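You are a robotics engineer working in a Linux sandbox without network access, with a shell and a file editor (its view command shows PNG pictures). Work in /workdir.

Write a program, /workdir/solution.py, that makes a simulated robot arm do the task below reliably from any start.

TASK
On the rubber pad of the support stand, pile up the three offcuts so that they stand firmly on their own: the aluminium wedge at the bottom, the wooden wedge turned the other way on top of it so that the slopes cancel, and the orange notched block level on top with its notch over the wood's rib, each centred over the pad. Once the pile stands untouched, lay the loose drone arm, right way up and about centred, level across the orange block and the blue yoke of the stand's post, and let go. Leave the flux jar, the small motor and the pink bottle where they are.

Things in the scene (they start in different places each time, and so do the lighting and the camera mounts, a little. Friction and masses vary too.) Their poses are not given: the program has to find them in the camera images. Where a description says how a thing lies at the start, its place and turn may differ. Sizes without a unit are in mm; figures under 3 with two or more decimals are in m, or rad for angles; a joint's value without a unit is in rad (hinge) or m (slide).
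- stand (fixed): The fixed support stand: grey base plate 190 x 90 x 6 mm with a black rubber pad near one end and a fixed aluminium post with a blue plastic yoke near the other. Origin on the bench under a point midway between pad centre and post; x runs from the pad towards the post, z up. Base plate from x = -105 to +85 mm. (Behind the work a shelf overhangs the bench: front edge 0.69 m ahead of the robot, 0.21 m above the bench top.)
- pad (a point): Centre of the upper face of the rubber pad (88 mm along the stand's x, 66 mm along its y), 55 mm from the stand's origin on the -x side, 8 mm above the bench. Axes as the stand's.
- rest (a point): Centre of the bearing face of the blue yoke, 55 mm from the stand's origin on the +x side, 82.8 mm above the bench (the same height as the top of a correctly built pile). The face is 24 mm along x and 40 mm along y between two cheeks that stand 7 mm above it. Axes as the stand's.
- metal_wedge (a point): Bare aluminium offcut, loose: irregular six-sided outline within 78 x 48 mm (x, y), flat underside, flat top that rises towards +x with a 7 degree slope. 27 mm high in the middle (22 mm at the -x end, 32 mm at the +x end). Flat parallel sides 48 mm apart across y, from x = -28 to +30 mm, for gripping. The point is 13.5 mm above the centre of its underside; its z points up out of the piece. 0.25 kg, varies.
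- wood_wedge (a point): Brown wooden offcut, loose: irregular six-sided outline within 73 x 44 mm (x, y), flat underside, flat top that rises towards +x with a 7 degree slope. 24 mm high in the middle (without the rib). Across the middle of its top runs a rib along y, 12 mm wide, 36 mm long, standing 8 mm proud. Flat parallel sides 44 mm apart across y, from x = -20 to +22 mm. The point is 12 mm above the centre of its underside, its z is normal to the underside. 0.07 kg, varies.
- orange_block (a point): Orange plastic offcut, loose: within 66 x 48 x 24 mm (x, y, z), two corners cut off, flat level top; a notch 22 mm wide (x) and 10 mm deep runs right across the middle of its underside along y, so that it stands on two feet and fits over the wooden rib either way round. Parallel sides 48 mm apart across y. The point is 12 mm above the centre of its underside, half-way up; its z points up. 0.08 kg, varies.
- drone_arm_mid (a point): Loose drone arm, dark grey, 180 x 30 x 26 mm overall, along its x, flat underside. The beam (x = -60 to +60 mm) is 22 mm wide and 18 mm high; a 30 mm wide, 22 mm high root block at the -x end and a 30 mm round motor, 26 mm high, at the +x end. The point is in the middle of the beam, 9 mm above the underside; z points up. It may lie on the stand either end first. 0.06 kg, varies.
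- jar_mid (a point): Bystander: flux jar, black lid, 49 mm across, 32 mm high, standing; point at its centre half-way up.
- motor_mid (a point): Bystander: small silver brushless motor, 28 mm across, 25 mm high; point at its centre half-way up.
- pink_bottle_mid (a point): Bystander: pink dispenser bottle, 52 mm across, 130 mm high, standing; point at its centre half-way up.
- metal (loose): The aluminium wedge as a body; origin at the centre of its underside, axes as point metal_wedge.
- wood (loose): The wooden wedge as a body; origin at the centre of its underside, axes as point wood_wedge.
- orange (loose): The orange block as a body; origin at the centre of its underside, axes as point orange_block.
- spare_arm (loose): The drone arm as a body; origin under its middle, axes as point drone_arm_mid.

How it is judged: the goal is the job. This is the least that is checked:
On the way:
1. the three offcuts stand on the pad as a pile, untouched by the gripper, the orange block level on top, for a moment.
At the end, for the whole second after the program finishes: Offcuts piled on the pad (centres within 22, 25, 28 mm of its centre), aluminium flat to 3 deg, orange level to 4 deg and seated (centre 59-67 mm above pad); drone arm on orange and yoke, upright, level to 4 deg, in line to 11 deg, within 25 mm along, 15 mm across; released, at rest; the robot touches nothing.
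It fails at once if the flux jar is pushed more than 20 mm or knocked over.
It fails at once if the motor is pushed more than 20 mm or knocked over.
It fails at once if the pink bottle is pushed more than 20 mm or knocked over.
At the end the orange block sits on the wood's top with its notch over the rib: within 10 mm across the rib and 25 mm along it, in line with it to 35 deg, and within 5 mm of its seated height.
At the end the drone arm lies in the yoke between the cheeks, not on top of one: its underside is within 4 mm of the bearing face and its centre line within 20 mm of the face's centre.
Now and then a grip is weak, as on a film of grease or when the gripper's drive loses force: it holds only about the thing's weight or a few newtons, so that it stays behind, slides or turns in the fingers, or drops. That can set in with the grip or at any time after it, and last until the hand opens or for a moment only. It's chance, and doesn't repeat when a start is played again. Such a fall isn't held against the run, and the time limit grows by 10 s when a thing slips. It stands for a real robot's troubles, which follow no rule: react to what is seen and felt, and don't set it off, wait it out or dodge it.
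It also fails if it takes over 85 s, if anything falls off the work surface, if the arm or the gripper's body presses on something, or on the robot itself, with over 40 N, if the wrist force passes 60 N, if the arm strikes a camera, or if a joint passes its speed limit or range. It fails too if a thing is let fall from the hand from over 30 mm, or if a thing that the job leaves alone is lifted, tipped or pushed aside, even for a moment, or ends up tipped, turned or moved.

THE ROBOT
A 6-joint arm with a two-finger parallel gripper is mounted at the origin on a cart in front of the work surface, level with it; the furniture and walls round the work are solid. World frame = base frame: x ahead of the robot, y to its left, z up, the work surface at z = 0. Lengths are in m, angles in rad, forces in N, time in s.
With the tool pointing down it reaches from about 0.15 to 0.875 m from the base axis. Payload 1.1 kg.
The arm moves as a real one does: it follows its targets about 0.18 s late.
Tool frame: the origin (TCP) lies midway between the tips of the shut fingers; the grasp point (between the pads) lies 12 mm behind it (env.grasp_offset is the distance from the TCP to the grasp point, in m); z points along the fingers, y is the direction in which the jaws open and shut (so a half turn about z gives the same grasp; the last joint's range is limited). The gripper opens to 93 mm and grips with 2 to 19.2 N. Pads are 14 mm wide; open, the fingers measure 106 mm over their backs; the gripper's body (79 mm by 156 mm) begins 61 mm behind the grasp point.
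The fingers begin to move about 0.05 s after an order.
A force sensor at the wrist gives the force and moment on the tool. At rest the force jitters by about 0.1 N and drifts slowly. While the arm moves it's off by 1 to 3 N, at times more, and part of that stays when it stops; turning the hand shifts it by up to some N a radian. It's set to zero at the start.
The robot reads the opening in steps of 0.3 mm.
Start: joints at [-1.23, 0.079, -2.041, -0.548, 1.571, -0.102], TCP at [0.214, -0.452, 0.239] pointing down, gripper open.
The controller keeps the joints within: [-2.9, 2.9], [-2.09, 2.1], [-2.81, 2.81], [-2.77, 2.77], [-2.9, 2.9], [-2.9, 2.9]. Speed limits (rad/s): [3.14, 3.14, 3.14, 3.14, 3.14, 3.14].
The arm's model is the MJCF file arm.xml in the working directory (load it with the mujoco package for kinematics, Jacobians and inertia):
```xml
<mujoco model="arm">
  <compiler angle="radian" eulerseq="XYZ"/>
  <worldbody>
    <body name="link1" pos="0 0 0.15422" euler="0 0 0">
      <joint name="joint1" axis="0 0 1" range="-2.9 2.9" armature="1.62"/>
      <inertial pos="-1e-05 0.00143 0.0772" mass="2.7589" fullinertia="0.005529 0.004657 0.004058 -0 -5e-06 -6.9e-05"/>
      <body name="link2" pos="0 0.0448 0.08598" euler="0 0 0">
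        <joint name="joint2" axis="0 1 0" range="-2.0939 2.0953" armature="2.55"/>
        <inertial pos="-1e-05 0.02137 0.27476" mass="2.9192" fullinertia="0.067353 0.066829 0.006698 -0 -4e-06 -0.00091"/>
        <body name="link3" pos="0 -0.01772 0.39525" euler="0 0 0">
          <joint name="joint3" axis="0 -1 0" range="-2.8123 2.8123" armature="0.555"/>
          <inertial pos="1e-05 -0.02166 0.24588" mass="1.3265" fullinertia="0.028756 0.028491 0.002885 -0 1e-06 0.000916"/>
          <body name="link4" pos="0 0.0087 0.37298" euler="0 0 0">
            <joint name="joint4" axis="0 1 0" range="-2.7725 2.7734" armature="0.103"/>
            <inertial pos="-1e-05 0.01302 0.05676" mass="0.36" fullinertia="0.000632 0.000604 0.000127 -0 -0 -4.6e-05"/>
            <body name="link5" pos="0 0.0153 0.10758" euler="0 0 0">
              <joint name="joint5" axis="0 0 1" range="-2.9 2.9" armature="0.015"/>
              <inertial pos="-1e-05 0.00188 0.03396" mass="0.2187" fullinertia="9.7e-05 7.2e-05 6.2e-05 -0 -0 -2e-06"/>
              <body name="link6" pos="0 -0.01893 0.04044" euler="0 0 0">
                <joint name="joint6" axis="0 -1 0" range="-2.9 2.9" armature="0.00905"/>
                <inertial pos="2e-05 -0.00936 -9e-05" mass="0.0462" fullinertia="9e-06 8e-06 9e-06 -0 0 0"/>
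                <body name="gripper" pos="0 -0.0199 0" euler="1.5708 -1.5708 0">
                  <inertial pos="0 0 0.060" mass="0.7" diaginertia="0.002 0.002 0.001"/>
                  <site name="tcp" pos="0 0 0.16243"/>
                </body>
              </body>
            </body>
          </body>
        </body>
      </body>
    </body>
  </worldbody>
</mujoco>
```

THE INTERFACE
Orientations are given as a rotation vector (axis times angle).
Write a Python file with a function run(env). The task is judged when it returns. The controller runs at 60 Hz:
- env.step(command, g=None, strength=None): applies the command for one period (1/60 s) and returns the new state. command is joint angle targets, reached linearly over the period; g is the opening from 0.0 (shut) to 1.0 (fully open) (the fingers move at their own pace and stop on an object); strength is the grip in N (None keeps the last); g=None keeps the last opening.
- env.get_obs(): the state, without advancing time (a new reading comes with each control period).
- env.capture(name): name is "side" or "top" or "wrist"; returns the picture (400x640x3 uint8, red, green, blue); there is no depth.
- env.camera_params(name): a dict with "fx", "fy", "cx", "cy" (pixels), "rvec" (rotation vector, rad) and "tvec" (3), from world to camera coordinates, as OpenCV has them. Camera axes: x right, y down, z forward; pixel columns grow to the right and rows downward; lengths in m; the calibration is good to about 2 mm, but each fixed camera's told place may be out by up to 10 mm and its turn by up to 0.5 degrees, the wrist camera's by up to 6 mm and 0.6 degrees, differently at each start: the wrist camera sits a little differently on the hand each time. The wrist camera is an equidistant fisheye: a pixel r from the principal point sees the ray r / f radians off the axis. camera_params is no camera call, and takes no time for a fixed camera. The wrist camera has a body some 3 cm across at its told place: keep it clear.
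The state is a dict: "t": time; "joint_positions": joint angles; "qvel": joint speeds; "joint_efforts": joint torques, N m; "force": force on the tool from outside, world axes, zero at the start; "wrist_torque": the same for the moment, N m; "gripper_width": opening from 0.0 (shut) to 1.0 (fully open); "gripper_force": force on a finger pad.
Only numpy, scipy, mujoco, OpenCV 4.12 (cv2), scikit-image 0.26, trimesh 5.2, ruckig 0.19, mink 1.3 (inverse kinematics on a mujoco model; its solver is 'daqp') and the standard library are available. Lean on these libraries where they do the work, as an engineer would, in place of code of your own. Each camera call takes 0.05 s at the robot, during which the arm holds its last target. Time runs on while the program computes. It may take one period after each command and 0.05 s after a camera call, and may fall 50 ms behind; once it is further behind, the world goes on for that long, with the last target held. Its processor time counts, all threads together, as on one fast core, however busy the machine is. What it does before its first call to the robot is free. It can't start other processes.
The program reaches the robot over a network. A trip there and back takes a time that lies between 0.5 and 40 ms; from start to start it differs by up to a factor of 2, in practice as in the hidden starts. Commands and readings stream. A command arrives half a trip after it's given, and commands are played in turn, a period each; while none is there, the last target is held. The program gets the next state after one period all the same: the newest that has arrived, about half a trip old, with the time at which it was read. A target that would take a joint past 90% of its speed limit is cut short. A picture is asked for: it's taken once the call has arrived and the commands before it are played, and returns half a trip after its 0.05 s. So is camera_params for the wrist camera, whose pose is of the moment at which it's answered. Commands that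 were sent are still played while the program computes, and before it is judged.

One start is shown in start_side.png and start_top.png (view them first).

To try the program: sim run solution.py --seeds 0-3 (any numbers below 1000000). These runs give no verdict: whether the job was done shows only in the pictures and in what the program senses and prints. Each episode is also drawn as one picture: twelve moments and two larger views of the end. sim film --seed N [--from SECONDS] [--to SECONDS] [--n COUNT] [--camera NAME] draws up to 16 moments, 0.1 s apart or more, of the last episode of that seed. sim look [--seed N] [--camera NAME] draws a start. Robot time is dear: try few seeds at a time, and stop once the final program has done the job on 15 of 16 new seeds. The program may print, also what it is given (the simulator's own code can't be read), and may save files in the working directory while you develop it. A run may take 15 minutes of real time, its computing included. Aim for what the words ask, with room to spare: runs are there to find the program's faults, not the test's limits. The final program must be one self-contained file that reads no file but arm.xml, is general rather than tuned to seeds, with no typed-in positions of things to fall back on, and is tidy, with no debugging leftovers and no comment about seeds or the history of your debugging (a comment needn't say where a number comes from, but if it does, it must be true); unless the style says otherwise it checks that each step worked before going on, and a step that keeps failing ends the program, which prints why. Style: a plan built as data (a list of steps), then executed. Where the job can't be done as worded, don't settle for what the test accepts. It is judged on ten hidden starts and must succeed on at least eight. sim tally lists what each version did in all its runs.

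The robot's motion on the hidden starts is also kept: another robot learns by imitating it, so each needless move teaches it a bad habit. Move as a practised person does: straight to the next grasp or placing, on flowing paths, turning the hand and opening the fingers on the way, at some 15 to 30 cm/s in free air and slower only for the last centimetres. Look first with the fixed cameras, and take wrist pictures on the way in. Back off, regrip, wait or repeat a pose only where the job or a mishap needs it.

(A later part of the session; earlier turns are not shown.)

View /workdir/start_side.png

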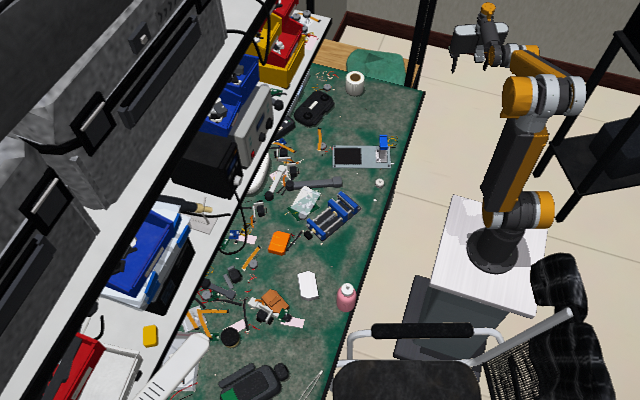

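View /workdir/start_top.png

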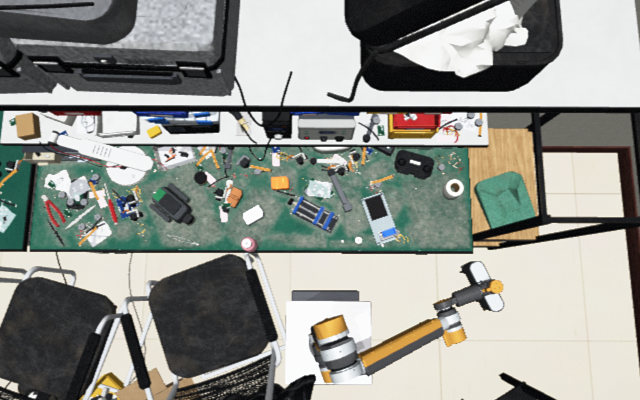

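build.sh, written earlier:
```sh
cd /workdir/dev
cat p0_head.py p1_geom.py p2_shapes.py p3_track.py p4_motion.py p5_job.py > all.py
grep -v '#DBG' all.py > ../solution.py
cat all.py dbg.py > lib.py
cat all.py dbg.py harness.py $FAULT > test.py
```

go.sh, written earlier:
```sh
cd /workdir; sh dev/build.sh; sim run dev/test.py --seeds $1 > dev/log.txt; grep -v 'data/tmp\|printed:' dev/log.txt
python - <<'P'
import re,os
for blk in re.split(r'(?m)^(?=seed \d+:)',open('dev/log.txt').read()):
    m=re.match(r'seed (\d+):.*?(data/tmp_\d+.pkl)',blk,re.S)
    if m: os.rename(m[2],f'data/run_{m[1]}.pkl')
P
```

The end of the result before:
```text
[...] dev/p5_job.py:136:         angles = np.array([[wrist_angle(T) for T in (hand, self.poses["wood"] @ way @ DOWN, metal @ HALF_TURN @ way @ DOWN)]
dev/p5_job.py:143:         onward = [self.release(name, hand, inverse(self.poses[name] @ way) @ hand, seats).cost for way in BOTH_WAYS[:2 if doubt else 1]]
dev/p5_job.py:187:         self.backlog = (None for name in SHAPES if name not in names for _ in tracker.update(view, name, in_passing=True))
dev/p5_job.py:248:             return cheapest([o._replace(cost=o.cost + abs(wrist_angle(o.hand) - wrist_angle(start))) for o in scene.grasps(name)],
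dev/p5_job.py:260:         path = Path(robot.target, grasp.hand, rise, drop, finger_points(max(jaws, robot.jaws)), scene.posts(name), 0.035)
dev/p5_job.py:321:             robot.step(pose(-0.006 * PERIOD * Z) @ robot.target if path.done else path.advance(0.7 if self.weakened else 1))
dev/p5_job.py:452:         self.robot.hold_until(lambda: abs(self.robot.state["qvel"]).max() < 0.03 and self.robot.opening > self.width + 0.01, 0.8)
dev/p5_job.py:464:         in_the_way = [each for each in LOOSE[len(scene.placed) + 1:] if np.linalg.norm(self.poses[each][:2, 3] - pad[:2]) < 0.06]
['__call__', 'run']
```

```bash
cd /workdir && export OMP_NUM_THREADS=1 OPENBLAS_NUM_THREADS=1 && PYTHONPATH=dev python - <<'P'
from ed import *
ed('p3_track','''            pixel, *moved = self.camera.project(apply(to_camera, apply(T, point) + MM * np.array([0 * X, *axes])[:, None]))''',
'''            nudged = apply(T, point) + MM * np.array([0 * X, *axes])[:, None]
            pixel, *moved = self.camera.project(apply(to_camera, nudged))''')
ed('p3_track','''None, cv2.INTER_NEAREST,
                                          borderMode=cv2.BORDER_REPLICATE)''','''None,
                                          cv2.INTER_NEAREST, borderMode=cv2.BORDER_REPLICATE)''')
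ed('p3_track','''        return near and len(self.outline(view, name, self.poses[name])[0]) > (60 if name in LOOSE and not self.quality[name] else 35)''',
'''        enough = 60 if name in LOOSE and not self.quality[name] else 35
        return near and len(self.outline(view, name, self.poses[name])[0]) > enough''')
ed('p3_track','''            turns = [0] if name == "bottle" else np.linspace(-1, 1, 11) * (0.18 if name in ("stand", "drone arm") else 0.55)
            found = []
            for result in self.search(view, name, [self.poses[name] @ pose(rotvec=a * self.poses[name][2, :3]) for a in turns], 0.027):''',
'''            widest = 0.18 if name in ("stand", "drone arm") else 0.55
            turns = [0] if name == "bottle" else np.linspace(-widest, widest, 11)
            T, found = self.poses[name], []
            for result in self.search(view, name, [T @ pose(rotvec=a * T[2, :3]) for a in turns], 0.027):''')
ed('p3_track','''        quality, hits = (0.55, 45 if name == "drone arm" else 22) if in_passing else (0.25 if name in ("wood", "orange") else 0.33, 20)
''','''        if in_passing:
            quality, hits = 0.55, 45 if name == "drone arm" else 22
        else:
            quality, hits = 0.25 if name in ("wood", "orange") else 0.33, 20
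''')
ed('p3_track','''                        starts += [pose((m + (eye - m) * (height - m[2]) / (eye - m)[2]) * (1, 1, 0)) @ T for m in middles]''',
'''                        starts += [pose((m + (eye - m) * (height - m[2]) / (eye - m)[2]) * (1, 1, 0)) @ T
                                   for m in middles]''')
ed('p3_track','''    view = View(cv2.resize(patch, None, fx=zoom, fy=zoom, interpolation=cv2.INTER_CUBIC), camera.pose, np.zeros((2, 3)), 1.0)''',
'''    patch = cv2.resize(patch, None, fx=zoom, fy=zoom, interpolation=cv2.INTER_CUBIC)
    view = View(patch, camera.pose, np.zeros((2, 3)), 1.0)''')
ed('p4_motion','''bezier(16, a, a_up), bezier(24, a_up''','''bezier(16, a, a_up),
                                bezier(24, a_up''')
ed('p4_motion',''' / 4, b_up), bezier(16, b_up, b), [b]])''',''' / 4, b_up),
                                bezier(16, b_up, b), [b]])''')
ed('p5_job','''        rows = [(*self.poses["bottle"][:2, 3], BOTTLE_RADIUS + (0 if self.tracker.quality["bottle"] else 0.008), BOTTLE_HEIGHT)]''',
'''        doubt = 0 if self.tracker.quality["bottle"] else 0.008
        rows = [(*self.poses["bottle"][:2, 3], BOTTLE_RADIUS + doubt, BOTTLE_HEIGHT)]''')
ed('p5_job','''        return [self.poses["stand"] @ pose(PAD_CENTRE if name == "metal" else REST_HEIGHT * Z) @ way for way in BOTH_WAYS]''',
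'''        seat = self.poses["stand"] @ pose(PAD_CENTRE if name == "metal" else REST_HEIGHT * Z)
        return [seat @ way for way in BOTH_WAYS]''')
ed('p5_job','''@ T[:3, :3], spot) for up in ups for yaw in yaws]''','''@ T[:3, :3], spot)
                for up in ups for yaw in yaws]''')
ed('p5_job','''12 * tilt ** 2, frame @ pose''','''12 * tilt ** 2,
                                       frame @ pose''')
ed('p5_job','''.min() - 0.02, forearm_points''','''.min() - 0.02,
                     forearm_points''')
ed('p5_job','''        angles = np.array([[wrist_angle(T) for T in (hand, self.poses["wood"] @ way @ DOWN, metal @ HALF_TURN @ way @ DOWN)]
                           for way in BOTH_WAYS])''','''        routes = [(hand, self.poses["wood"] @ way @ DOWN, metal @ HALF_TURN @ way @ DOWN) for way in BOTH_WAYS]
        angles = np.array([[wrist_angle(T) for T in route] for route in routes])''')
ed('p5_job','''@ hand, seats).cost for way in BOTH_WAYS[:2''','''@ hand, seats).cost
                  for way in BOTH_WAYS[:2''')
ed('p5_job','''if name not in names for _ in''','''if name not in names
                        for _ in''')
ed('p5_job','''            return cheapest([o._replace(cost=o.cost + abs(wrist_angle(o.hand) - wrist_angle(start))) for o in scene.grasps(name)],
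                            lambda T: scene.grasp_cost(name, T, seats))''','''            options = [o._replace(cost=o.cost + abs(wrist_angle(o.hand) - wrist_angle(start)))
                       for o in scene.grasps(name)]
            return cheapest(options, lambda T: scene.grasp_cost(name, T, seats))''')
ed('p5_job','''        path = Path(robot.target, grasp.hand, rise, drop, finger_points(max(jaws, robot.jaws)), scene.posts(name), 0.035)''',
'''        fingers = finger_points(max(jaws, robot.jaws))
        path = Path(robot.target, grasp.hand, rise, drop, fingers, scene.posts(name), 0.035)''')
ed('p5_job','''            robot.step(pose(-0.006 * PERIOD * Z) @ robot.target if path.done else path.advance(0.7 if self.weakened else 1))''',
'''            pace = 0.7 if self.weakened else 1.0
            robot.step(pose(-0.006 * PERIOD * Z) @ robot.target if path.done else path.advance(pace))''')
ed('p5_job','''        self.robot.hold_until(lambda: abs(self.robot.state["qvel"]).max() < 0.03 and self.robot.opening > self.width + 0.01, 0.8)''',
'''        robot.hold_until(lambda: abs(robot.state["qvel"]).max() < 0.03 and robot.opening > self.width + 0.01, 0.8)''')
ed('p5_job','scene, again = self.scene, Step(Job.take_stock, name)','robot, scene, again = self.robot, self.scene, Step(Job.take_stock, name)')
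ed('p5_job','''LOOSE[len(scene.placed) + 1:] if np.linalg''','''LOOSE[len(scene.placed) + 1:]
                      if np.linalg''')
P
sh dev/build.sh; awk 'length>120' solution.py; python -m py_compile solution.py && sim run solution.py --seeds 100-103
```

```text
seed 100: ran (40.85 s, 0.76 s of it while the program computed)
  peaks (forces smoothed over 0.04 s; joint_speed as a share of its limit): {'wrist_N': 22.37, 'joint_speed': 0.54}
  printed:
    23.1 s, place: the grip on the orange went weak.
    Done after 39.5 s: the pile stands and the drone arm lies across it.
seed 101: ran (32.02 s, 0.28 s of it while the program computed)
  peaks (forces smoothed over 0.04 s; joint_speed as a share of its limit): {'wrist_N': 6.08, 'joint_speed': 0.43}
  printed:
    Done after 30.7 s: the pile stands and the drone arm lies across it.
seed 102: ran (35.53 s, 0.32 s of it while the program computed)
  peaks (forces smoothed over 0.04 s; joint_speed as a share of its limit): {'wrist_N': 6.35, 'joint_speed': 0.4}
  printed:
    Done after 34.2 s: the pile stands and the drone arm lies across it.
seed 103: ran (66.7 s, 0.57 s of it while the program computed)
  peaks (forces smoothed over 0.04 s; joint_speed as a share of its limit): {'wrist_N': 11.43, 'joint_speed': 0.44}
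  printed:
    24.9 s, check: the orange does not stand as it should.
    33.0 s, check: the wood does not stand as it should.
    42.4 s, check: the orange does not stand as it should.
    50.0 s, check: the wood does not stand as it should.
    53.6 s, check: the wood does not stand as it should.
    Done after 65.4 s: the pile stands and the drone arm lies across it.
seed 100 drawn, picture: /workdir/pics/film_125_100.png
seed 101 drawn, picture: /workdir/pics/film_125_101.png
seed 102 drawn, picture: /workdir/pics/film_125_102.png
seed 103 drawn, picture: /workdir/pics/film_125_103.png
4 run
```

View /workdir/pics/film_125_103.png

```bash
cd /workdir && export OMP_NUM_THREADS=1 OPENBLAS_NUM_THREADS=1; sim film --seed 100 --from 21.5 --to 29 --n 16 --camera wrist; sh dev/go.sh 103; python dev/sum.py 103
```

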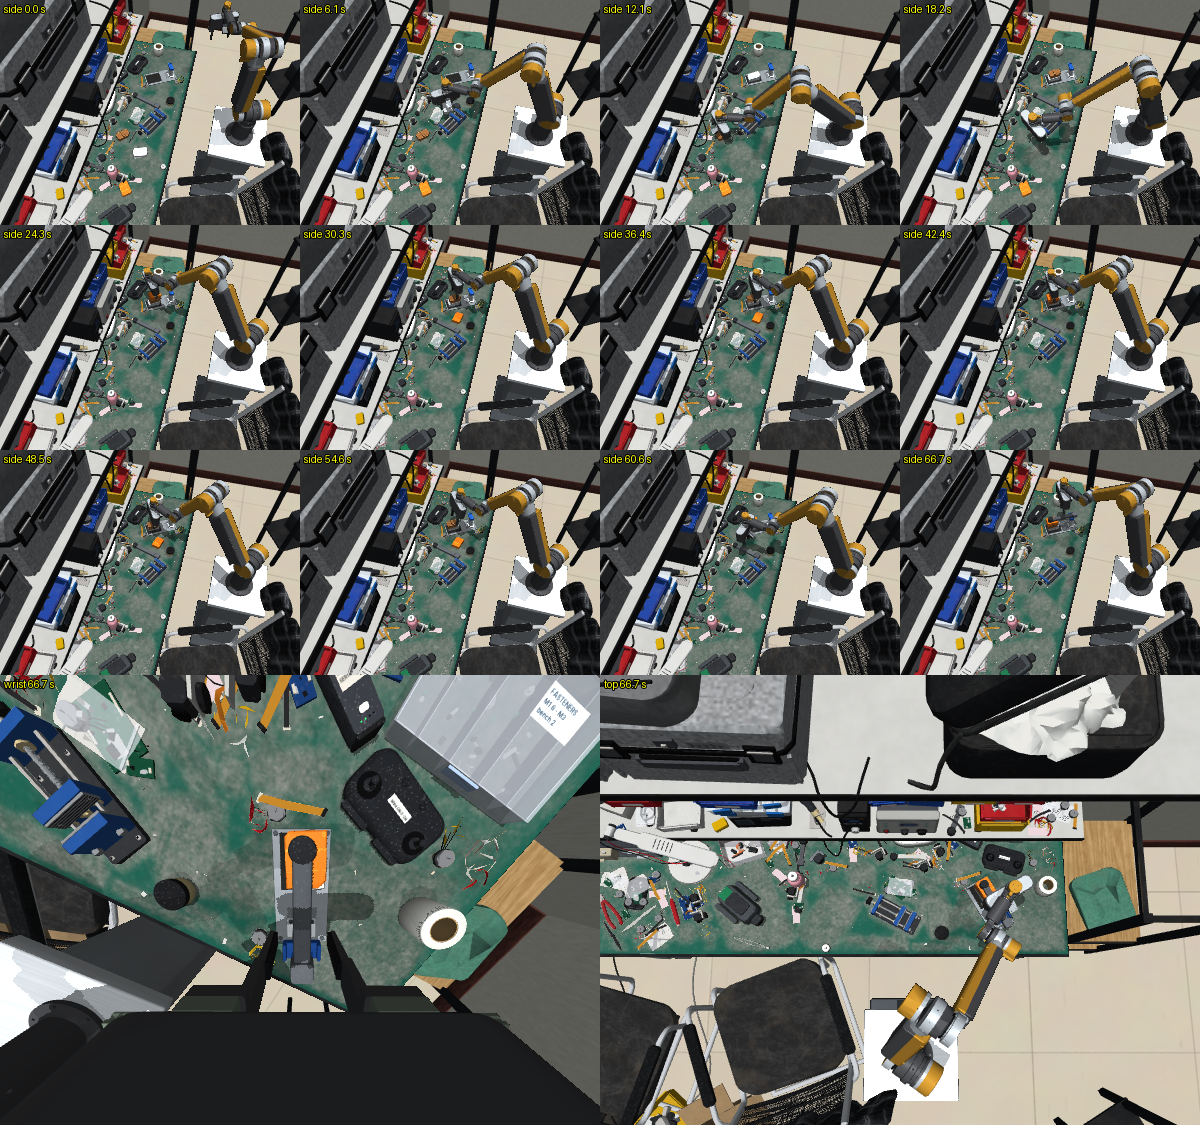

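```text
picture: /workdir/pics/part_3_100.png
seed 103: ran (49.92 s, 0.89 s of it while the program computed)
  peaks (forces smoothed over 0.04 s; joint_speed as a share of its limit): {'wrist_N': 7.7, 'joint_speed': 0.43}
    4.7 s, place: the grip on the metal went weak.
    26.0 s, check: the orange does not stand as it should.
    34.1 s, check: the wood does not stand as it should.
    35.9 s, pick: the fingers did not close firmly on the wood.
    Done after 48.0 s: the pile stands and the drone arm lies across it.
seed 103 drawn, picture: /workdir/pics/film_126_103.png
1 run
== seed 103 end 47.9
survey bench 0.0
pick metal 0.325 h0.095 cost 3.246 w 0.048 lean 0.0 0.73,0.83/24 0.80,0.93/49 0.60,0.89/59 |grip 47.797 19.009 |off [-0.056 0.079 -9.285] [-0. 0. -0.]
place metal 4.45 h0.095 cost 3.032
take_stock metal 4.683
park metal 4.683 h0.0 cost 5.16 |touch 5.167 1.822
take_stock metal 5.317 0.79,0.96/89
pick metal 5.392 h0.0 cost 3.036 w 0.048 lean 0.002 |grip 47.797 19.018 |off [ -0.397 0.227 -10.033] [ 0. -0. 0.]
place metal 5.658 h0.095 cost 3.034 0.86,0.94/89 0.86,0.98/89 0.81,0.92/89 |touch 9.758 -0.207
check metal 9.908 0.93,0.99/89 |seat [-0.1 0.2 -0.1 0.1 0.1] on stand [-55.1 0.2 7.9]
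pick wood 9.983 h0.095 cost 1.246 w 0.044 lean 0.0 0.87,0.90/76 |grip 43.889 19.003 |off [ 0.067 0.178 -7.733] [ 0. -0. 0.]
place wood 13.067 h0.095 cost 0.417 0.92,0.99/76 0.82,0.86/76 |SHIFTED wood 0.489 0.637 0.64,0.76/76 |touch 16.367 1.947
check wood 16.517 0.68,0.80/76 |seat [ 0.7 -0.4 0.4 0.1 0. ] on stand [-53.5 1.1 35.4]
pick orange 16.6 h0.155 cost 7.69 w 0.048 lean 0.2 0.87,0.93/5 0.87,0.93/9 |grip 47.797 19.009 |off [ 0.776 -0.168 -7.765] [-0. 0. -0.]
place orange 21.333 h0.155 cost 0.548 0.81,0.89/13 0.87,0.98/21 0.84,0.98/31 |touch 25.758 1.85
check orange 25.908 0.73,0.81/35
take_stock orange 25.983 0.73,0.80/40
pick orange 26.058 h0.0 cost 0.705 w 0.048 lean 0.0 |grip 47.797 19.002 |off [ 0.043 -0.299 -6.932] [-0.1 0. 0. ]
park orange 26.992 h0.095 cost 0.637 |touch 29.425 0.235
take_stock orange 29.575 0.89,0.97/47 |seat [ 0.6 0.7 -0.1 0.4 0.2] on stand [-54.4 0.7 7.9]
pick wood 29.725 h0.095 cost 0.775 w 0.044 lean 0.002 0.75,0.78/76 |grip 43.889 19.146 |off [ -0.138 -1.061 -10.371] [-0. 0. -0.2]
place wood 32.033 h0.0 cost 0.075 0.66,0.70/76 |touch 33.825 -1.084
check wood 33.975 |SHIFTED wood 0.677 0.925 0.92,0.97/76 |seat [-5. -5.2 -2.7 -1.6 18.4] on stand [-46.6 5.7 33.2]
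take_stock wood 34.058 0.90,0.97/76 |seat [-5.2 -5.3 -2.7 -1.6 18.6] on stand [-46.4 5.7 33.2]
pick wood 34.125 h0.0 cost 0.026 w 0.044 lean 0.314 |grip 49.902 14.285
take_stock wood 35.925 0.82,0.87/0 |RELOCATED 0.823 [ 0.552 -0.259 0.035] [0.094 0.09 0.992] |seat [ 1. 0.5 0. -0.1 0.2] on stand [-54. 0.5 8. ]
pick orange 36.2 h0.095 cost 1.585 w 0.048 lean 0.0 0.84,0.88/73 0.79,0.84/73 |grip 47.797 19.008 |off [-0.015 0.174 -7.815] [-0. 0. -0.]
place orange 38.867 h0.095 cost 0.803 0.94,0.99/73 0.92,0.97/73 |touch 41.433 1.513
check orange 41.583 0.87,0.97/73 |seat [-0.3 0.8 0.4 -0. 0. ] on stand [-57.1 1.7 59.2]
pick drone arm 41.658 h0.095 cost 2.245 w 0.022 lean 0.001 0.69,0.92/89 0.75,0.95/89 |grip 21.644 18.988 |off [ 0.014 -0.167 -4.975] [-0. 0. 0.]
place drone arm 44.033 h0.095 cost 1.182 0.54,0.79/89 0.60,0.86/89 0.64,0.89/89 |touch 46.958 0.782
withdraw drone arm 47.108
check drone arm 47.875 0.72,0.87/89 |seat [ 0.1 -0.2 0.2 0.4 0. ] on stand [-0.1 0.2 83. ]
   FORCE DROPS [(4.65, 19.0, 11.4)]
```

```bash
cd /workdir && export OMP_NUM_THREADS=1 OPENBLAS_NUM_THREADS=1; cat dev/show.py dev/dbg.py; python dev/show.py 103 'range(0,1)' | grep -v look | sed -n 1,170p
```

View /workdir/pics/part_3_100.png

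```text
import sys,pickle;sys.path.insert(0,'dev')
import lib;from lib import *
def load(s):
    d=pickle.load(open(f'data/run_{s}.pkl','rb'));vs={};out=[]
    for t,v,n,f,su in d['recs']:
        tr=Tracker.__new__(Tracker);tr.__dict__.update(t);tr.camera=Camera.__new__(Camera);tr.camera.__dict__.update(t['camera'])
        if id(v) not in vs:
            w=View.__new__(View);w.__dict__.update(v);w.rgb=np.float32(w.rgb if w.rgb.ndim==3 else cv2.imdecode(w.rgb,1));w.log=np.log(w.rgb+10);vs[id(v)]=w
        out.append((tr,vs[id(v)],n,Fit(*f),su))
    d['recs']=out;d['views']=list(vs.values());return d
if __name__=='__main__':
    d=load(sys.argv[1])
    for n in d['notes']:
        if isinstance(n,int):debug(*d['recs'][n]);print(NOTES[-1],'v%d'%d['views'].index(d['recs'][n][1]))
        else:print(n)
    if len(sys.argv)>2:sheet('pics/o.png',list(eval(sys.argv[2])))
import time as _time
DEBUG = []
def debug(tr, view, name, fit, sure):
    T = fit.pose
    tr = __import__("copy").copy(tr); tr.delays = tr.delays + fit.step[9:11]
    P = tr.outline(view, name, T)[0] if OVERLAY else np.zeros((0, 3))
    u = tr.camera.project(apply(inverse(pose(fit.step[:3], fit.step[3:6])) @ tr.to_camera(view, name) @ T, P))
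    d = inverse(tr.poses[name]) @ T
    DEBUG.append((view, name, u, '%s q%.2f n%d s%.0f d%s r%s' % (name[:6], fit.quality, fit.count, sure, (d[:3, 3] * 1e3).round(1), np.degrees(rotvec_of(d[:3, :3])).round(1))))
    note('   ', DEBUG[-1][3])
NOTES = []
OVERLAY = True
def note(*a):
    NOTES.append(' '.join(str(np.round(x, 3)) if isinstance(x, (float, np.ndarray)) else str(x) for x in a))
def sheet(fn, sel=None, cols=3):
    ims = {}
    for v, n, u, t in DEBUG:
        if id(v) not in ims: ims[id(v)] = [(255 * (v.rgb / 255) ** .7).astype('u1'), 0]
        e = ims[id(v)]; e[1] += 14
        for a in u: cv2.circle(e[0], tuple(np.int32(a.round())), 0, (255, 0, 0) if n not in ('wood', 'orange') else (0, 0, 255), 2)
        cv2.putText(e[0], t, (3, e[1]), 0, .45, (255, 255, 0))
    ims = [e[0] for e in ims.values()]
    for i, im in enumerate(ims): cv2.putText(im, str(i), (3, 392), 0, .8, (255, 0, 0), 2)
    if sel: ims = [ims[i] for i in sel if i < len(ims)]
    ims += [ims[0] * 0] * (-len(ims) % cols)
    cv2.imwrite(fn, np.vstack([np.hstack(ims[i:i + cols]) for i in range(0, len(ims), cols)])[..., ::-1])
np.set_printoptions(suppress=True, linewidth=200)
survey bench 0.0
    finger q0.75 n148 s0 d[ 0.  0. -0.] r[-0. -0.  0.] v0
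    stand q0.85 n163 s0 d[ 6.2 20.6 -0.1] r[-0.1  0.1 -0.7] v0
pick metal 0.325
  path 0.095 cost 3.246 w 0.048 lean 0.0
    stand q0.86 n53 s0 d[ 1.2 -0.9 -0. ] r[ 0.  -0.1  0.2] v1
    drone  q0.88 n124 s18 d[-3.8  4.6  0.1] r[ 0.   0.  -1.3] v1
    metal q0.73 n103 s24 d[-1.2  6.2  0.1] r[0.  0.  3.3] v2
    stand q0.87 n130 s0 d[-0.1 -0.6 -0. ] r[ 0.1 -0.1  0.2] v2
    drone  q0.89 n78 s29 d[-0.7  0.4  0. ] r[0.  0.  0.3] v2
    metal q0.80 n104 s49 d[ 0.8  0.2 -0.3] r[ 0.   0.  -0.7] v3
    stand q0.64 n76 s0 d[-0.2  0.  -0. ] r[0. 0. 0.] v3
    orange q0.42 n95 s2 d[ 4.7 -1.8  0. ] r[  0.   0. 179.] v3
    drone  q0.76 n123 s39 d[ 0.6 -0.5  0.1] r[ 0.  -0.   0.2] v3
    metal q0.60 n104 s60 d[-0.8 -1.3 -0.2] r[ 0.  -0.  -0.4] v4
    stand q0.72 n56 s0 d[ 0.4 -0.1  0.1] r[-0. -0. -0.] v4
    wood q0.91 n91 s40 d[ 1.8  4.4 -0.2] r[-0.  -0.   4.4] v4
    orange q0.46 n95 s2 d[ 4. -2.  0.] r[  0.   -0.  179.2] v4
    drone  q0.82 n97 s47 d[ 0.4 -1.   0.1] r[ 0.  -0.1 -0.4] v4
  grip 47.797 19.009
  off [-0.056  0.079 -9.285] [-0.  0. -0.]
place metal 4.45
  path 0.095 cost 3.032
take_stock metal 4.683
park metal 4.683
  path 0.0 cost 5.16
  touch 5.167 1.822
take_stock metal 5.317
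    metal q0.79 n86 s90 d[-1.  -0.2 -0.5] r[0.  0.1 0.1] v5
pick metal 5.392
  path 0.0 cost 3.036 w 0.048 lean 0.002
  grip 47.797 19.018
  off [ -0.397   0.227 -10.033] [ 0. -0.  0.]
place metal 5.658
  path 0.095 cost 3.034
    metal q0.86 n68 s90 d[-0.3 -0.1  0.2] r[0.  0.2 0. ] v6
    wood q0.88 n91 s76 d[-1.2 -0.8 -0.1] r[ 0.   0.1 -0.2] v6
    orange q0.48 n95 s3 d[ 4.2 -1.6  0.1] r[  0.   -0.  179.6] v6
    metal q0.86 n68 s90 d[ 0.  0. -0.] r[-0.   0.1 -0.1] v7
    stand q0.80 n100 s0 d[ 0.8 -0.2  0. ] r[-0. -0.  0.] v7
    drone  q0.59 n54 s53 d[-0.4  0.   0.1] r[-0.   0.1 -0.4] v7
    metal q0.81 n67 s90 d[-0.  0.  0.] r[-0.   0.1  0. ] v8
    stand q0.84 n105 s0 d[ 0.2 -0.3  0.1] r[-0.1  0.  -0. ] v8
    drone  q0.76 n48 s61 d[0.2 0.7 0.1] r[ 0.   0.1 -0.3] v8
  touch 9.758 -0.207
check metal 9.908
    metal q0.93 n84 s90 d[-0.   0.1 -0.1] r[-0.   0.1  0.1] v9
  seat [-0.1  0.2 -0.1  0.1  0.1] on stand [-55.1   0.2   7.9]
pick wood 9.983
  path 0.095 cost 1.246 w 0.044 lean 0.0
    stand q0.84 n76 s0 d[ 0. -0. -0.] r[ 0. -0.  0.] v10
    metal q0.70 n104 s90 d[ 0.7  0.3 -0.1] r[-0.   0.  -0.2] v10
    drone  q0.74 n111 s64 d[-0.8  0.1  0.1] r[ 0.   0.  -0.3] v10
    stand q0.80 n41 s0 d[ 0.  0. -0.] r[ 0. -0. -0.] v11
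    metal q0.82 n36 s90 d[0.4 0.2 0. ] r[-0.   0.  -0.2] v11
    drone  q0.86 n126 s90 d[-0.2  0.3 -0. ] r[-0.1  0.   0.5] v11
    wood q0.87 n90 s76 d[ 1.   1.3 -0. ] r[-0.  -0.   0.2] v12
    drone  q0.68 n60 s90 d[ 0.4 -0.6  0.1] r[-0.   0.   0.2] v12
  grip 43.889 19.003
  off [ 0.067  0.178 -7.733] [ 0. -0.  0.]
place wood 13.067
  path 0.095 cost 0.417
    wood q0.92 n53 s76 d[ 0.3 -0.1  0.3] r[0.  0.1 0.2] v13
    wood q0.82 n53 s76 d[-0.   0.   0.1] r[0. 0. 0.] v14
    stand q0.75 n94 s0 d[ 0.1  0.  -0. ] r[-0. -0. -0.] v14
    metal q0.63 n104 s90 d[ 0.1  0.3 -0.1] r[0. 0. 0.] v14
    drone  q0.65 n62 s90 d[ 0.  -0.1 -0. ] r[ 0.   0.  -0.1] v14
  SHIFTED wood 0.489 0.637
    wood q0.64 n48 s76 d[6.2 0.1 1.4] r[ 0.3  0.8 -0.1] v15
    stand q0.80 n117 s0 d[-0.  -0.2  0. ] r[-0.1  0.   0. ] v15
    metal q0.71 n76 s90 d[-0.8 -0.3 -0.1] r[0.1 0.  1. ] v15
    drone  q0.77 n60 s90 d[0.2 0.3 0.1] r[ 0.   0.  -0.3] v15
  touch 16.367 1.947
check wood 16.517
    wood q0.68 n66 s76 d[ 0.7 -0.4  0.4] r[ 0.  -0.   0.1] v16
  seat [ 0.7 -0.4  0.4  0.1  0. ] on stand [-53.5   1.1  35.4]
pick orange 16.6
  path 0.155 cost 7.69 w 0.048 lean 0.2
    stand q0.70 n124 s0 d[0.  0.1 0.1] r[ 0. -0.  0.] v17
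    metal q0.75 n63 s90 d[0.1 0.5 0.1] r[ 0.   0.  -0.2] v17
    wood q0.40 n76 s76 d[-1.  -0.4  0.4] r[ 0.   0.  -0.3] v17
    drone  q0.89 n126 s90 d[ 0.5 -0.1  0. ] r[-0.   0.   0.4] v17
    orange q0.87 n79 s5 d[5.4 0.  0.3] r[  0.    0.  179.1] v18
    bottle q0.45 n53 s0 d[2.6 0.2 0. ] r[ 0.  -0.  -0.7] v18
    orange q0.87 n95 s10 d[ 1.4 -0.2  0. ] r[ 0.  -0.  -0.6] v19
  grip 47.797 19.009
  off [ 0.776 -0.168 -7.765] [-0.  0. -0.]
place orange 21.333
  path 0.155 cost 0.548
    orange q0.81 n63 s14 d[ 1.4 -0.2  0.5] r[0.  0.1 0. ] v20
    orange q0.87 n62 s22 d[-0. -0.  0.] r[-0.   0.1  0.1] v21
    stand q0.66 n50 s0 d[-0. -0. -0.] r[-0.  0.  0.] v21
    wood q0.36 n64 s76 d[ 0. -0. -0.] r[-0. -0. -0.] v21
    metal q0.75 n43 s90 d[ 0.4 -0.4  0. ] r[-0.  0. -0.] v21
    drone  q0.86 n126 s90 d[0.2 0.1 0.1] r[ 0.   0.  -0.1] v21
    orange q0.84 n63 s31 d[-0. -0. -0.] r[-0.   0.1  0. ] v22
    stand q0.83 n71 s0 d[-0.1 -0.1 -0. ] r[-0.  0.  0.] v22
    wood q0.77 n30 s76 d[-12.   -4.   -1.5] r[-0.8  0.   6.5] v22
    metal q0.94 n56 s90 d[-0.1 -0.2  0. ] r[ 0.   0.  -0.1] v22
    drone  q0.76 n105 s90 d[ 0.4 -0.4  0. ] r[-0.   0.  -0.4] v22
  touch 25.758 1.85
check orange 25.908
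    orange q0.73 n81 s36 d[-0.1  0.1  0.8] r[ 0.1  0.  -0.1] v23
take_stock orange 25.983
    orange q0.73 n81 s41 d[-0.1  0.   0.2] r[0. 0. 0.] v24
pick orange 26.058
  path 0.0 cost 0.705 w 0.048 lean 0.0
  grip 47.797 19.002
  off [ 0.043 -0.299 -6.932] [-0.1  0.   0. ]
park orange 26.992
  path 0.095 cost 0.637
  touch 29.425 0.235
take_stock orange 29.575
    orange q0.89 n78 s47 d[0.2 0.  0.6] r[-0.   0.   0.2] v25
  seat [ 0.6  0.7 -0.1  0.4  0.2] on stand [-54.4   0.7   7.9]
pick wood 29.725
  path 0.095 cost 0.775 w 0.044 lean 0.002
    stand q0.77 n59 s0 d[-0. -0.  0.] r[-0. -0.  0.] v26
    metal q0.82 n38 s90 d[0.1 0.2 0.1] r[0.  0.  0.1] v26
    orange q0.95 n95 s60 d[-0.6  0.1  0. ] r[-0.  -0.  -0.2] v26
    drone  q0.65 n130 s90 d[-0.3  0.4 -0. ] r[ 0.   0.  -0.1] v26
    wood q0.75 n48 s76 d[2.5 1.7 0.3] r[ 0.4 -0.  -3.5] v27
    stand q0.88 n97 s0 d[-0. -0. -0.] r[-0.  0. -0.] v27
    metal q0.78 n66 s90 d[ 0.1  0.2 -0. ] r[ 0.   0.  -0.7] v27
    orange q0.80 n95 s68 d[0.  0.5 0. ] r[0.  0.  0.1] v27
    drone  q0.71 n111 s90 d[ 0.7 -0.4  0.1] r[-0.  0.  0.] v27
  grip 43.889 19.146
  off [ -0.138  -1.061 -10.371] [-0.   0.  -0.2]
place wood 32.033
  path 0.0 cost 0.075
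    wood q0.66 n55 s76 d[-0.1 -0.   0.2] r[-0.   0.1  0.5] v28
    stand q0.81 n72 s0 d[-0.1 -0.1 -0. ] r[-0.  0.  0.] v28
    metal q0.78 n49 s90 d[ 0.1 -0.4 -0. ] r[-0.  -0.  -0.1] v28
    orange q0.80 n95 s74 d[-0.2 -0.7 -0. ] r[ 0. -0.  0.] v28
    drone  q0.70 n95 s90 d[-0.1  0.4  0.1] r[-0.  -0.   0.1] v28
  touch 33.825 -1.084
check wood 33.975
  SHIFTED wood 0.677 0.925
    wood q0.92 n45 s76 d[-5.3 -4.8 -2.7] r[-18.    4.   -1.1] v29
  seat [-5.  -5.2 -2.7 -1.6 18.4] on stand [-46.6   5.7  33.2]
take_stock wood 34.058
    wood q0.90 n49 s76 d[-0.1  0.  -0.1] r[-0.2  0.1  0. ] v30
  seat [-5.2 -5.3 -2.7 -1.6 18.6] on stand [-46.4   5.7  33.2]
pick wood 34.125
  path 0.0 cost 0.026 w 0.044 lean 0.314
  grip 49.902 14.285
take_stock wood 35.925
    wood q0.82 n78 s0 d[7.1 3.8 4.6] r[16.3 -3.6  0.2] v31
  RELOCATED 0.823 [ 0.552 -0.259  0.035] [0.094 0.09  0.992]
  seat [ 1.   0.5  0.  -0.1  0.2] on stand [-54.    0.5   8. ]
pick orange 36.2
  path 0.095 cost 1.585 w 0.048 lean 0.0
    orange q0.84 n95 s74 d[-0.3  0.2  0. ] r[-0.   0.   0.1] v32
    stand q0.85 n79 s0 d[-0. -0. -0.] r[-0.  0. -0.] v32
    metal q0.18 n62 s90 d[-0.4 -0.  -0. ] r[-0.  0.  0.] v32
    wood q0.75 n67 s32 d[ 0.2 -0.2 -0.1] r[ 0.3 -0.3  0.1] v32
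    drone  q0.75 n102 s90 d[-0.2 -0.2  0. ] r[-0.  0. -0.] v32
    orange q0.79 n95 s74 d[-0.1  0.1  0. ] r[-0. -0. -0.] v33
    stand q0.73 n81 s0 d[-0.  0.  0.] r[-0. -0.  0.] v33
    metal q0.20 n63 s90 d[-0.4  0.   0. ] r[-0.  0.  0.] v33
    wood q0.80 n46 s43 d[-0.2 -0.6  0. ] r[0.  0.  0.1] v33
    drone  q0.62 n130 s90 d[-0.6  0.2 -0.1] r[-0.  -0.  -0.2] v33
  grip 47.797 19.008
  off [-0.015  0.174 -7.815] [-0.  0. -0.]
place orange 38.867
  path 0.095 cost 0.803
    orange q0.94 n59 s74 d[0.9 0.  0.2] r[-0.  0.  0.] v34
    drone  q0.72 n129 s90 d[ 0.1  0.  -0. ] r[-0. -0. -0.] v34
    orange q0.92 n59 s74 d[-0. -0.  0.] r[-0.  0.  0.] v35
    stand q0.82 n59 s0 d[-0. -0. -0.] r[-0. -0. -0.] v35
```

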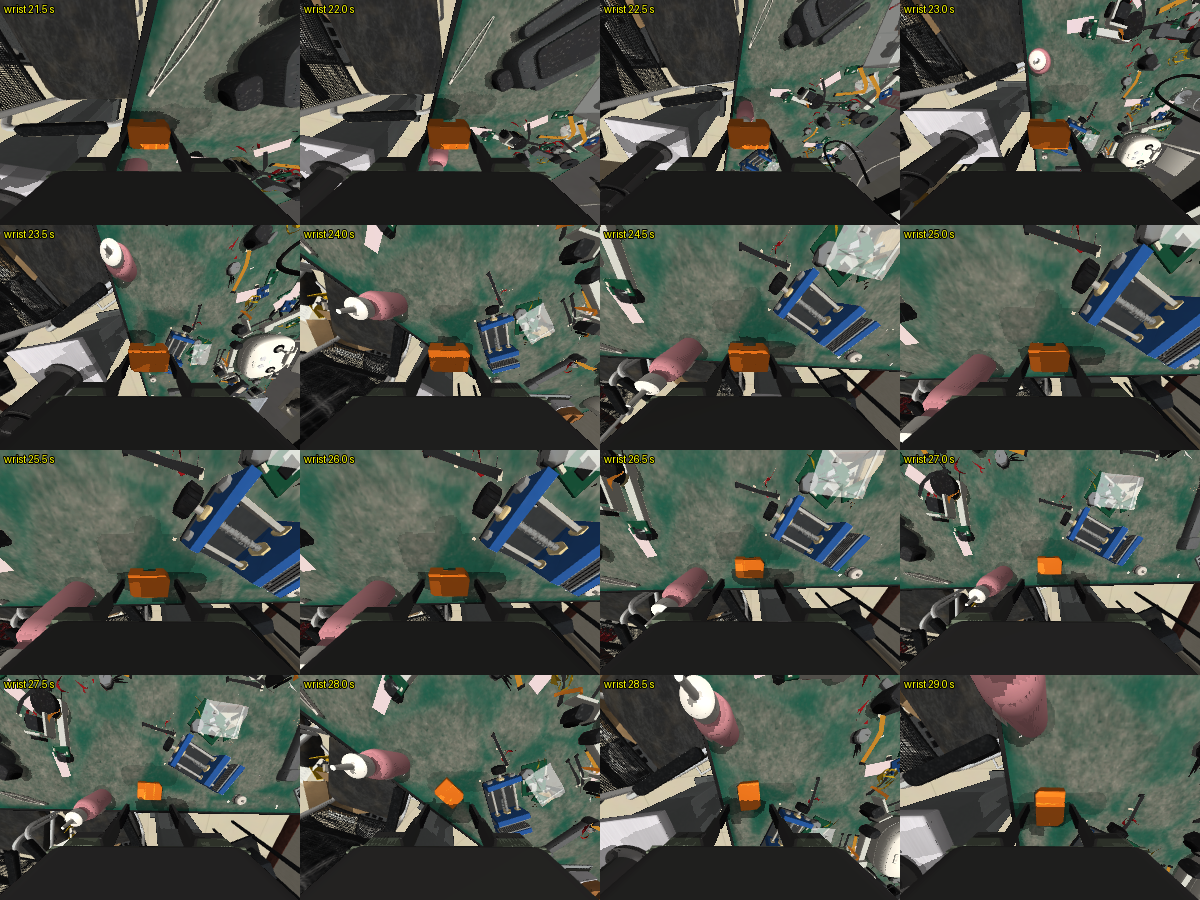

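```bash
cd /workdir && export OMP_NUM_THREADS=1 OPENBLAS_NUM_THREADS=1; cp data/run_103.pkl data/run_1103.pkl; cat > dev/zoom.py <<'P'
import sys;sys.path.insert(0,'dev')
from show import *
d=load(sys.argv[1]);name=sys.argv[2];sel=list(eval(sys.argv[3]));ims=[]
for tr,v,n,f,su in d['recs']:
    k=d['views'].index(v)
    if n==name and k in sel:
        U=[tr.camera.project(apply(tr.to_camera(v,n)@T,tr.outline(v,n,T)[0])) for T in (tr.poses[n],f.pose)]
        c=U[1].mean(0).round();Z_=3;h=60
        im=cv2.resize(cv2.getRectSubPix((255*(v.rgb/255)**.7).astype('u1'),(2*h+1,)*2,tuple(c)),None,fx=Z_,fy=Z_,interpolation=cv2.INTER_CUBIC)
        for u,col in zip(U,((0,255,0),(0,0,255))):
            for a in u:cv2.circle(im,tuple(np.int32(((a-c+h+.5)*Z_-.5).round())),1,col,-1)
        cv2.putText(im,'%d q%.2f'%(k,f.quality),(3,20),0,.6,(255,255,0),2);ims.append(im)
ims+=[ims[0]*0]*(-len(ims)%4)
cv2.imwrite('pics/o.png',np.vstack([np.hstack(ims[i:i+4]) for i in range(0,len(ims),4)])[...,::-1])
P
python dev/zoom.py 103 wood '[13,14,15,16,17,21,22,27,28,29,31,35]'; sim tally | tail -3
```

View /workdir/pics/o.png

```text
version 14, dev/test.py: 1 runs, on seeds 18; peak wrist force 8 N, highest fall 1 mm, largest shift of a thing to be left alone 0 mm
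version 15, solution.py as it stands: 4 runs, on seeds 100-103; peak wrist force 22 N, highest fall 2 mm, largest shift of a thing to be left alone 0 mm
version 16, dev/test.py: 1 runs, on seeds 103; peak wrist force 8 N, highest fall 0 mm, largest shift of a thing to be left alone 0 mm
```

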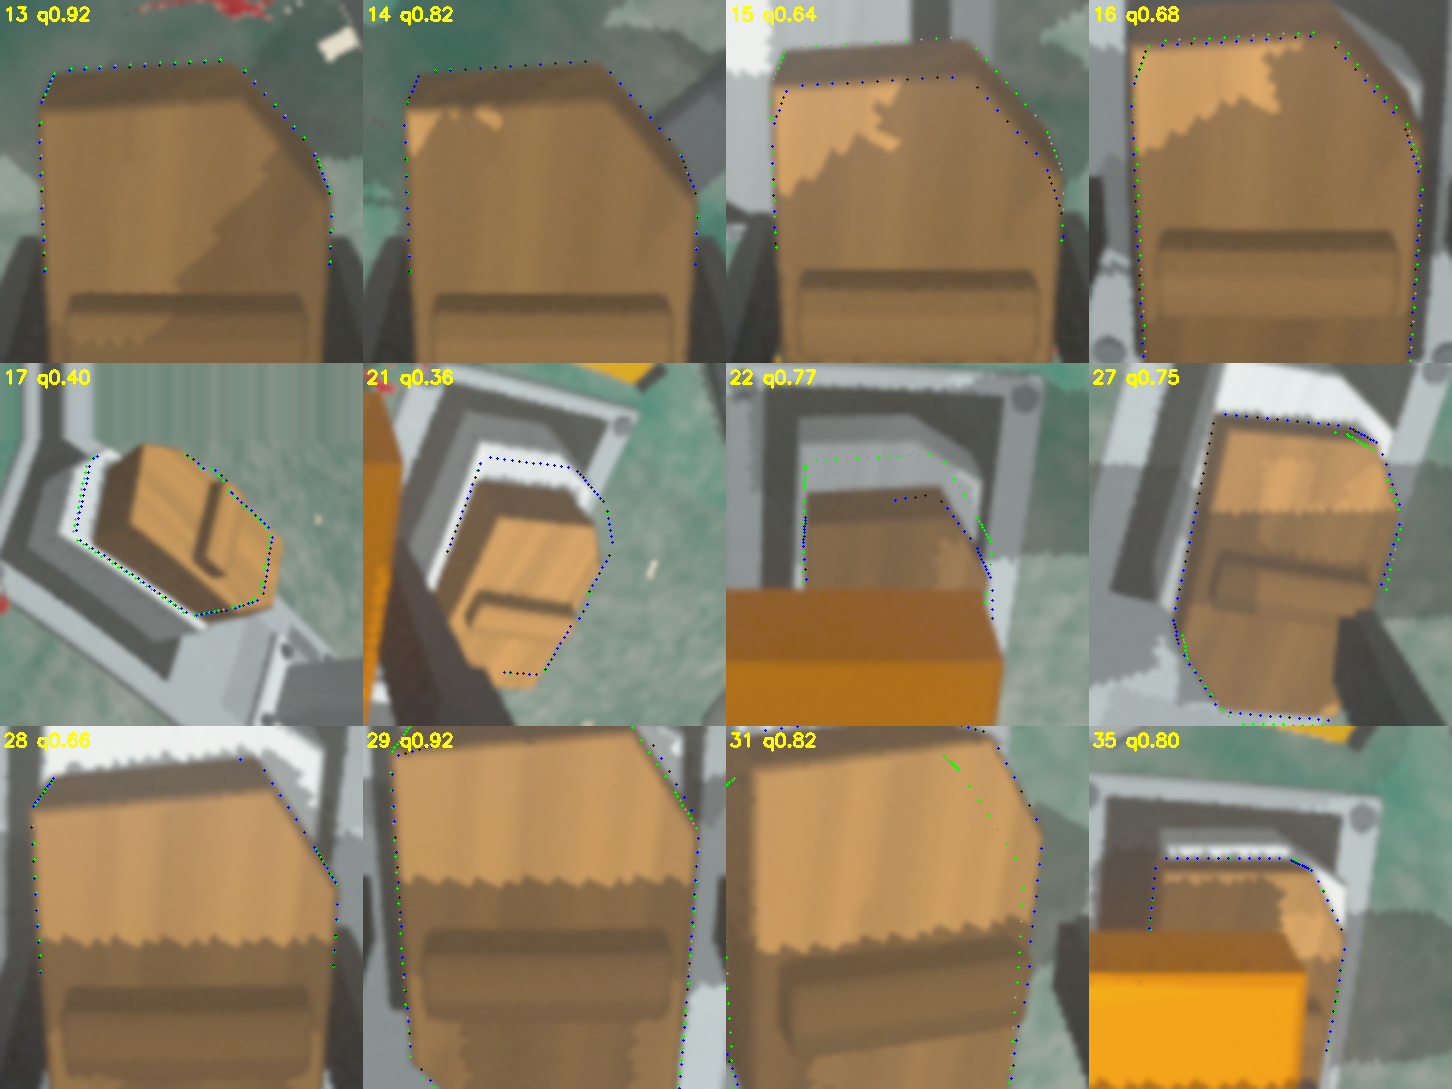

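```bash
cd /workdir && export OMP_NUM_THREADS=1 OPENBLAS_NUM_THREADS=1; df -h . | tail -1; du -sh data; cat > dev/chroma.py <<'P'
import sys;sys.path.insert(0,'dev')
from show import *
name=sys.argv[1]
for s in sys.argv[2:]:
  d=load(s);print('seed',s)
  for tr,v,n,f,su in d['recs']:
    if n!=name:continue
    T=f.pose if f.quality>.7 else tr.poses[n]
    P,N,_=tr.outline(v,n,T);u=tr.camera.project(apply(tr.to_camera(v,n)@T,P))
    if len(u)<5:continue
    o=[]
    for off in -3,3:
        L=cv2.remap(v.log,np.float32(u+off*N)[None],None,cv2.INTER_LINEAR)[0]
        o+=[np.percentile(L[:,0]-L[:,2],(10,30,90)).round(2),np.percentile(L[:,0]-L[:,1],(10,30,90)).round(2)]
    print(d['views'].index(v),'q%.2f'%f.quality,'in rb',o[0],'rg',o[1],' out rb',o[2],'rg',o[3])
P
python dev/chroma.py wood 103 18; python - <<'P'
import pickle,numpy as np,cv2
d=pickle.load(open('data/start_0.pkl','rb'));print({k:type(v) for k,v in d.items()})
P
```

```text
/dev/vda        252G  2.9G   79G   4% /
265M	data
seed 103
4 q0.91 in rb [0.5  0.54 0.95] rg [0.19 0.21 0.35]  out rb [-0.11 -0.07  0.  ] rg [-0.25 -0.2  -0.1 ]
6 q0.88 in rb [0.49 0.59 0.95] rg [0.18 0.23 0.35]  out rb [-0.12 -0.08  0.01] rg [-0.25 -0.21 -0.1 ]
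12 q0.87 in rb [0.12 0.54 0.94] rg [-0.05  0.21  0.35]  out rb [-0.1  -0.06  0.03] rg [-0.24 -0.18 -0.08]
13 q0.92 in rb [0.51 0.56 0.82] rg [0.2  0.22 0.32]  out rb [-0.1  -0.05  0.04] rg [-0.21 -0.16 -0.02]
14 q0.82 in rb [0.51 0.53 0.82] rg [0.2  0.22 0.31]  out rb [-0.31 -0.14  0.04] rg [-0.47 -0.28 -0.01]
15 q0.64 in rb [0.27 0.42 0.84] rg [0.12 0.18 0.33]  out rb [-0.12 -0.05  0.05] rg [-0.25 -0.15 -0.02]
16 q0.68 in rb [0.72 0.76 0.9 ] rg [0.29 0.31 0.34]  out rb [0.01 0.05 0.48] rg [-0.03 -0.    0.22]
17 q0.40 in rb [-0.05  0.43  0.97] rg [-0.05  0.19  0.35]  out rb [-0.05 -0.04  0.92] rg [-0.13 -0.06  0.34]
21 q0.36 in rb [-0.03 -0.03  0.95] rg [-0.09 -0.04  0.35]  out rb [-0.07 -0.04  0.04] rg [-0.17 -0.11 -0.02]
22 q0.77 in rb [0.49 0.62 0.72] rg [0.21 0.26 0.3 ]  out rb [-0.08 -0.04  0.09] rg [-0.07 -0.05  0.03]
27 q0.75 in rb [0.38 0.41 0.8 ] rg [0.17 0.19 0.32]  out rb [-0.08 -0.06 -0.01] rg [-0.08 -0.06 -0.03]
28 q0.66 in rb [0.35 0.72 0.86] rg [0.15 0.29 0.33]  out rb [-0.07 -0.04  0.13] rg [-0.07 -0.05  0.05]
29 q0.92 in rb [0.68 0.74 0.88] rg [0.28 0.3  0.34]  out rb [-0.08 -0.06  0.33] rg [-0.07 -0.06  0.14]
30 q0.90 in rb [0.69 0.76 0.88] rg [0.28 0.3  0.34]  out rb [-0.08 -0.06  0.37] rg [-0.07 -0.06  0.16]
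31 q0.82 in rb [0.48 0.53 0.89] rg [0.2  0.23 0.33]  out rb [-0.07 -0.05  0.04] rg [-0.16 -0.1  -0.01]
32 q0.75 in rb [0.46 0.56 0.84] rg [0.21 0.24 0.33]  out rb [-0.07 -0.04  0.05] rg [-0.12 -0.08 -0.  ]
33 q0.80 in rb [0.46 0.5  0.95] rg [0.2  0.21 0.35]  out rb [-0.18 -0.08 -0.03] rg [-0.31 -0.07 -0.04]
35 q0.80 in rb [0.56 0.61 0.91] rg [0.24 0.27 0.34]  out rb [-0.03 -0.02  0.33] rg [-0.03 -0.03  0.18]
37 q0.53 in rb [0.48 0.49 1.  ] rg [0.21 0.22 0.45]  out rb [-0.04 -0.02  0.2 ] rg [-0.04 -0.04  0.1 ]
38 q0.75 in rb [0.47 0.5  0.67] rg [0.2  0.21 0.29]  out rb [-0.04 -0.03  0.12] rg [-0.05 -0.04  0.05]
39 q0.78 in rb [0.43 0.52 0.61] rg [0.18 0.22 0.27]  out rb [-0.07 -0.04 -0.01] rg [-0.07 -0.05 -0.02]
40 q0.84 in rb [0.52 0.54 0.84] rg [0.22 0.23 0.33]  out rb [-0.03  0.02  0.26] rg [-0.04 -0.02  0.13]
seed 18
1 q0.96 in rb [0.79 0.97 1.03] rg [0.3  0.36 0.38]  out rb [-0.07 -0.01  0.08] rg [-0.21 -0.13 -0.04]
2 q0.96 in rb [0.62 0.79 1.03] rg [0.24 0.31 0.38]  out rb [-0.38 -0.03  0.07] rg [-0.59 -0.18 -0.04]
3 q0.84 in rb [-0.15  0.7   0.95] rg [-0.4   0.26  0.36]  out rb [-0.64 -0.09  0.2 ] rg [-0.85 -0.25  0.01]
4 q0.86 in rb [0.45 0.76 1.02] rg [0.16 0.31 0.37]  out rb [-0.58 -0.01  0.07] rg [-0.78 -0.16 -0.05]
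10 q0.87 in rb [0.23 0.46 1.04] rg [0.01 0.17 0.38]  out rb [-0.15  0.    0.08] rg [-0.31 -0.14 -0.05]
11 q0.84 in rb [0.76 0.8  1.01] rg [0.3  0.31 0.37]  out rb [-0.08 -0.02  0.07] rg [-0.25 -0.17 -0.05]
12 q0.68 in rb [-0.02  0.62  0.97] rg [-0.19  0.2   0.36]  out rb [-0.43 -0.03  0.13] rg [-0.62 -0.18 -0.01]
13 q0.73 in rb [0.67 0.79 1.04] rg [0.25 0.3  0.38]  out rb [-0.14  0.02  0.09] rg [-0.32 -0.13 -0.04]
14 q0.61 in rb [-0.01  0.08  0.96] rg [-0.2  -0.04  0.34]  out rb [-0.27 -0.04  0.34] rg [-0.46 -0.21  0.34]
15 q0.85 in rb [0.75 0.77 0.84] rg [0.3  0.3  0.33]  out rb [-0.07 -0.03  0.07] rg [-0.21 -0.17  0.01]
16 q0.91 in rb [0.74 0.76 0.85] rg [0.3  0.3  0.33]  out rb [-0.18 -0.02  0.07] rg [-0.34 -0.14  0.01]
17 q0.91 in rb [0.73 0.77 0.98] rg [0.3  0.3  0.36]  out rb [-0.05 -0.01  0.02] rg [-0.17 -0.07 -0.01]
18 q0.85 in rb [0.75 0.78 0.87] rg [0.3  0.31 0.34]  out rb [-0.05 -0.04  0.05] rg [-0.06 -0.05 -0.  ]
19 q0.89 in rb [0.69 0.74 1.02] rg [0.28 0.3  0.37]  out rb [-0.02  0.01  0.04] rg [-0.17 -0.11 -0.01]
24 q0.87 in rb [0.59 0.68 0.99] rg [0.25 0.28 0.37]  out rb [-0.01  0.01  0.05] rg [-0.14 -0.1  -0.01]
25 q0.93 in rb [0.73 0.76 0.97] rg [0.29 0.31 0.36]  out rb [-0.05 -0.03  0.03] rg [-0.06 -0.04 -0.01]
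27 q0.97 in rb [0.68 0.7  1.76] rg [0.28 0.29 0.6 ]  out rb [-0.02  0.01  0.03] rg [-0.1  -0.05 -0.01]
28 q0.91 in rb [0.67 0.69 1.43] rg [0.27 0.28 0.49]  out rb [0.01 0.01 0.04] rg [-0.12 -0.08 -0.01]
29 q0.87 in rb [0.69 0.72 0.95] rg [0.28 0.29 0.35]  out rb [0.01 0.01 0.05] rg [-0.08 -0.02 -0.01]
30 q0.91 in rb [0.73 0.75 1.6 ] rg [0.29 0.3  0.53]  out rb [0.01 0.01 0.05] rg [-0.1  -0.06 -0.01]
{'obs': <class 'dict'>, 'side': <class 'tuple'>, 'top': <class 'tuple'>, 'wrist': <class 'tuple'>}
```

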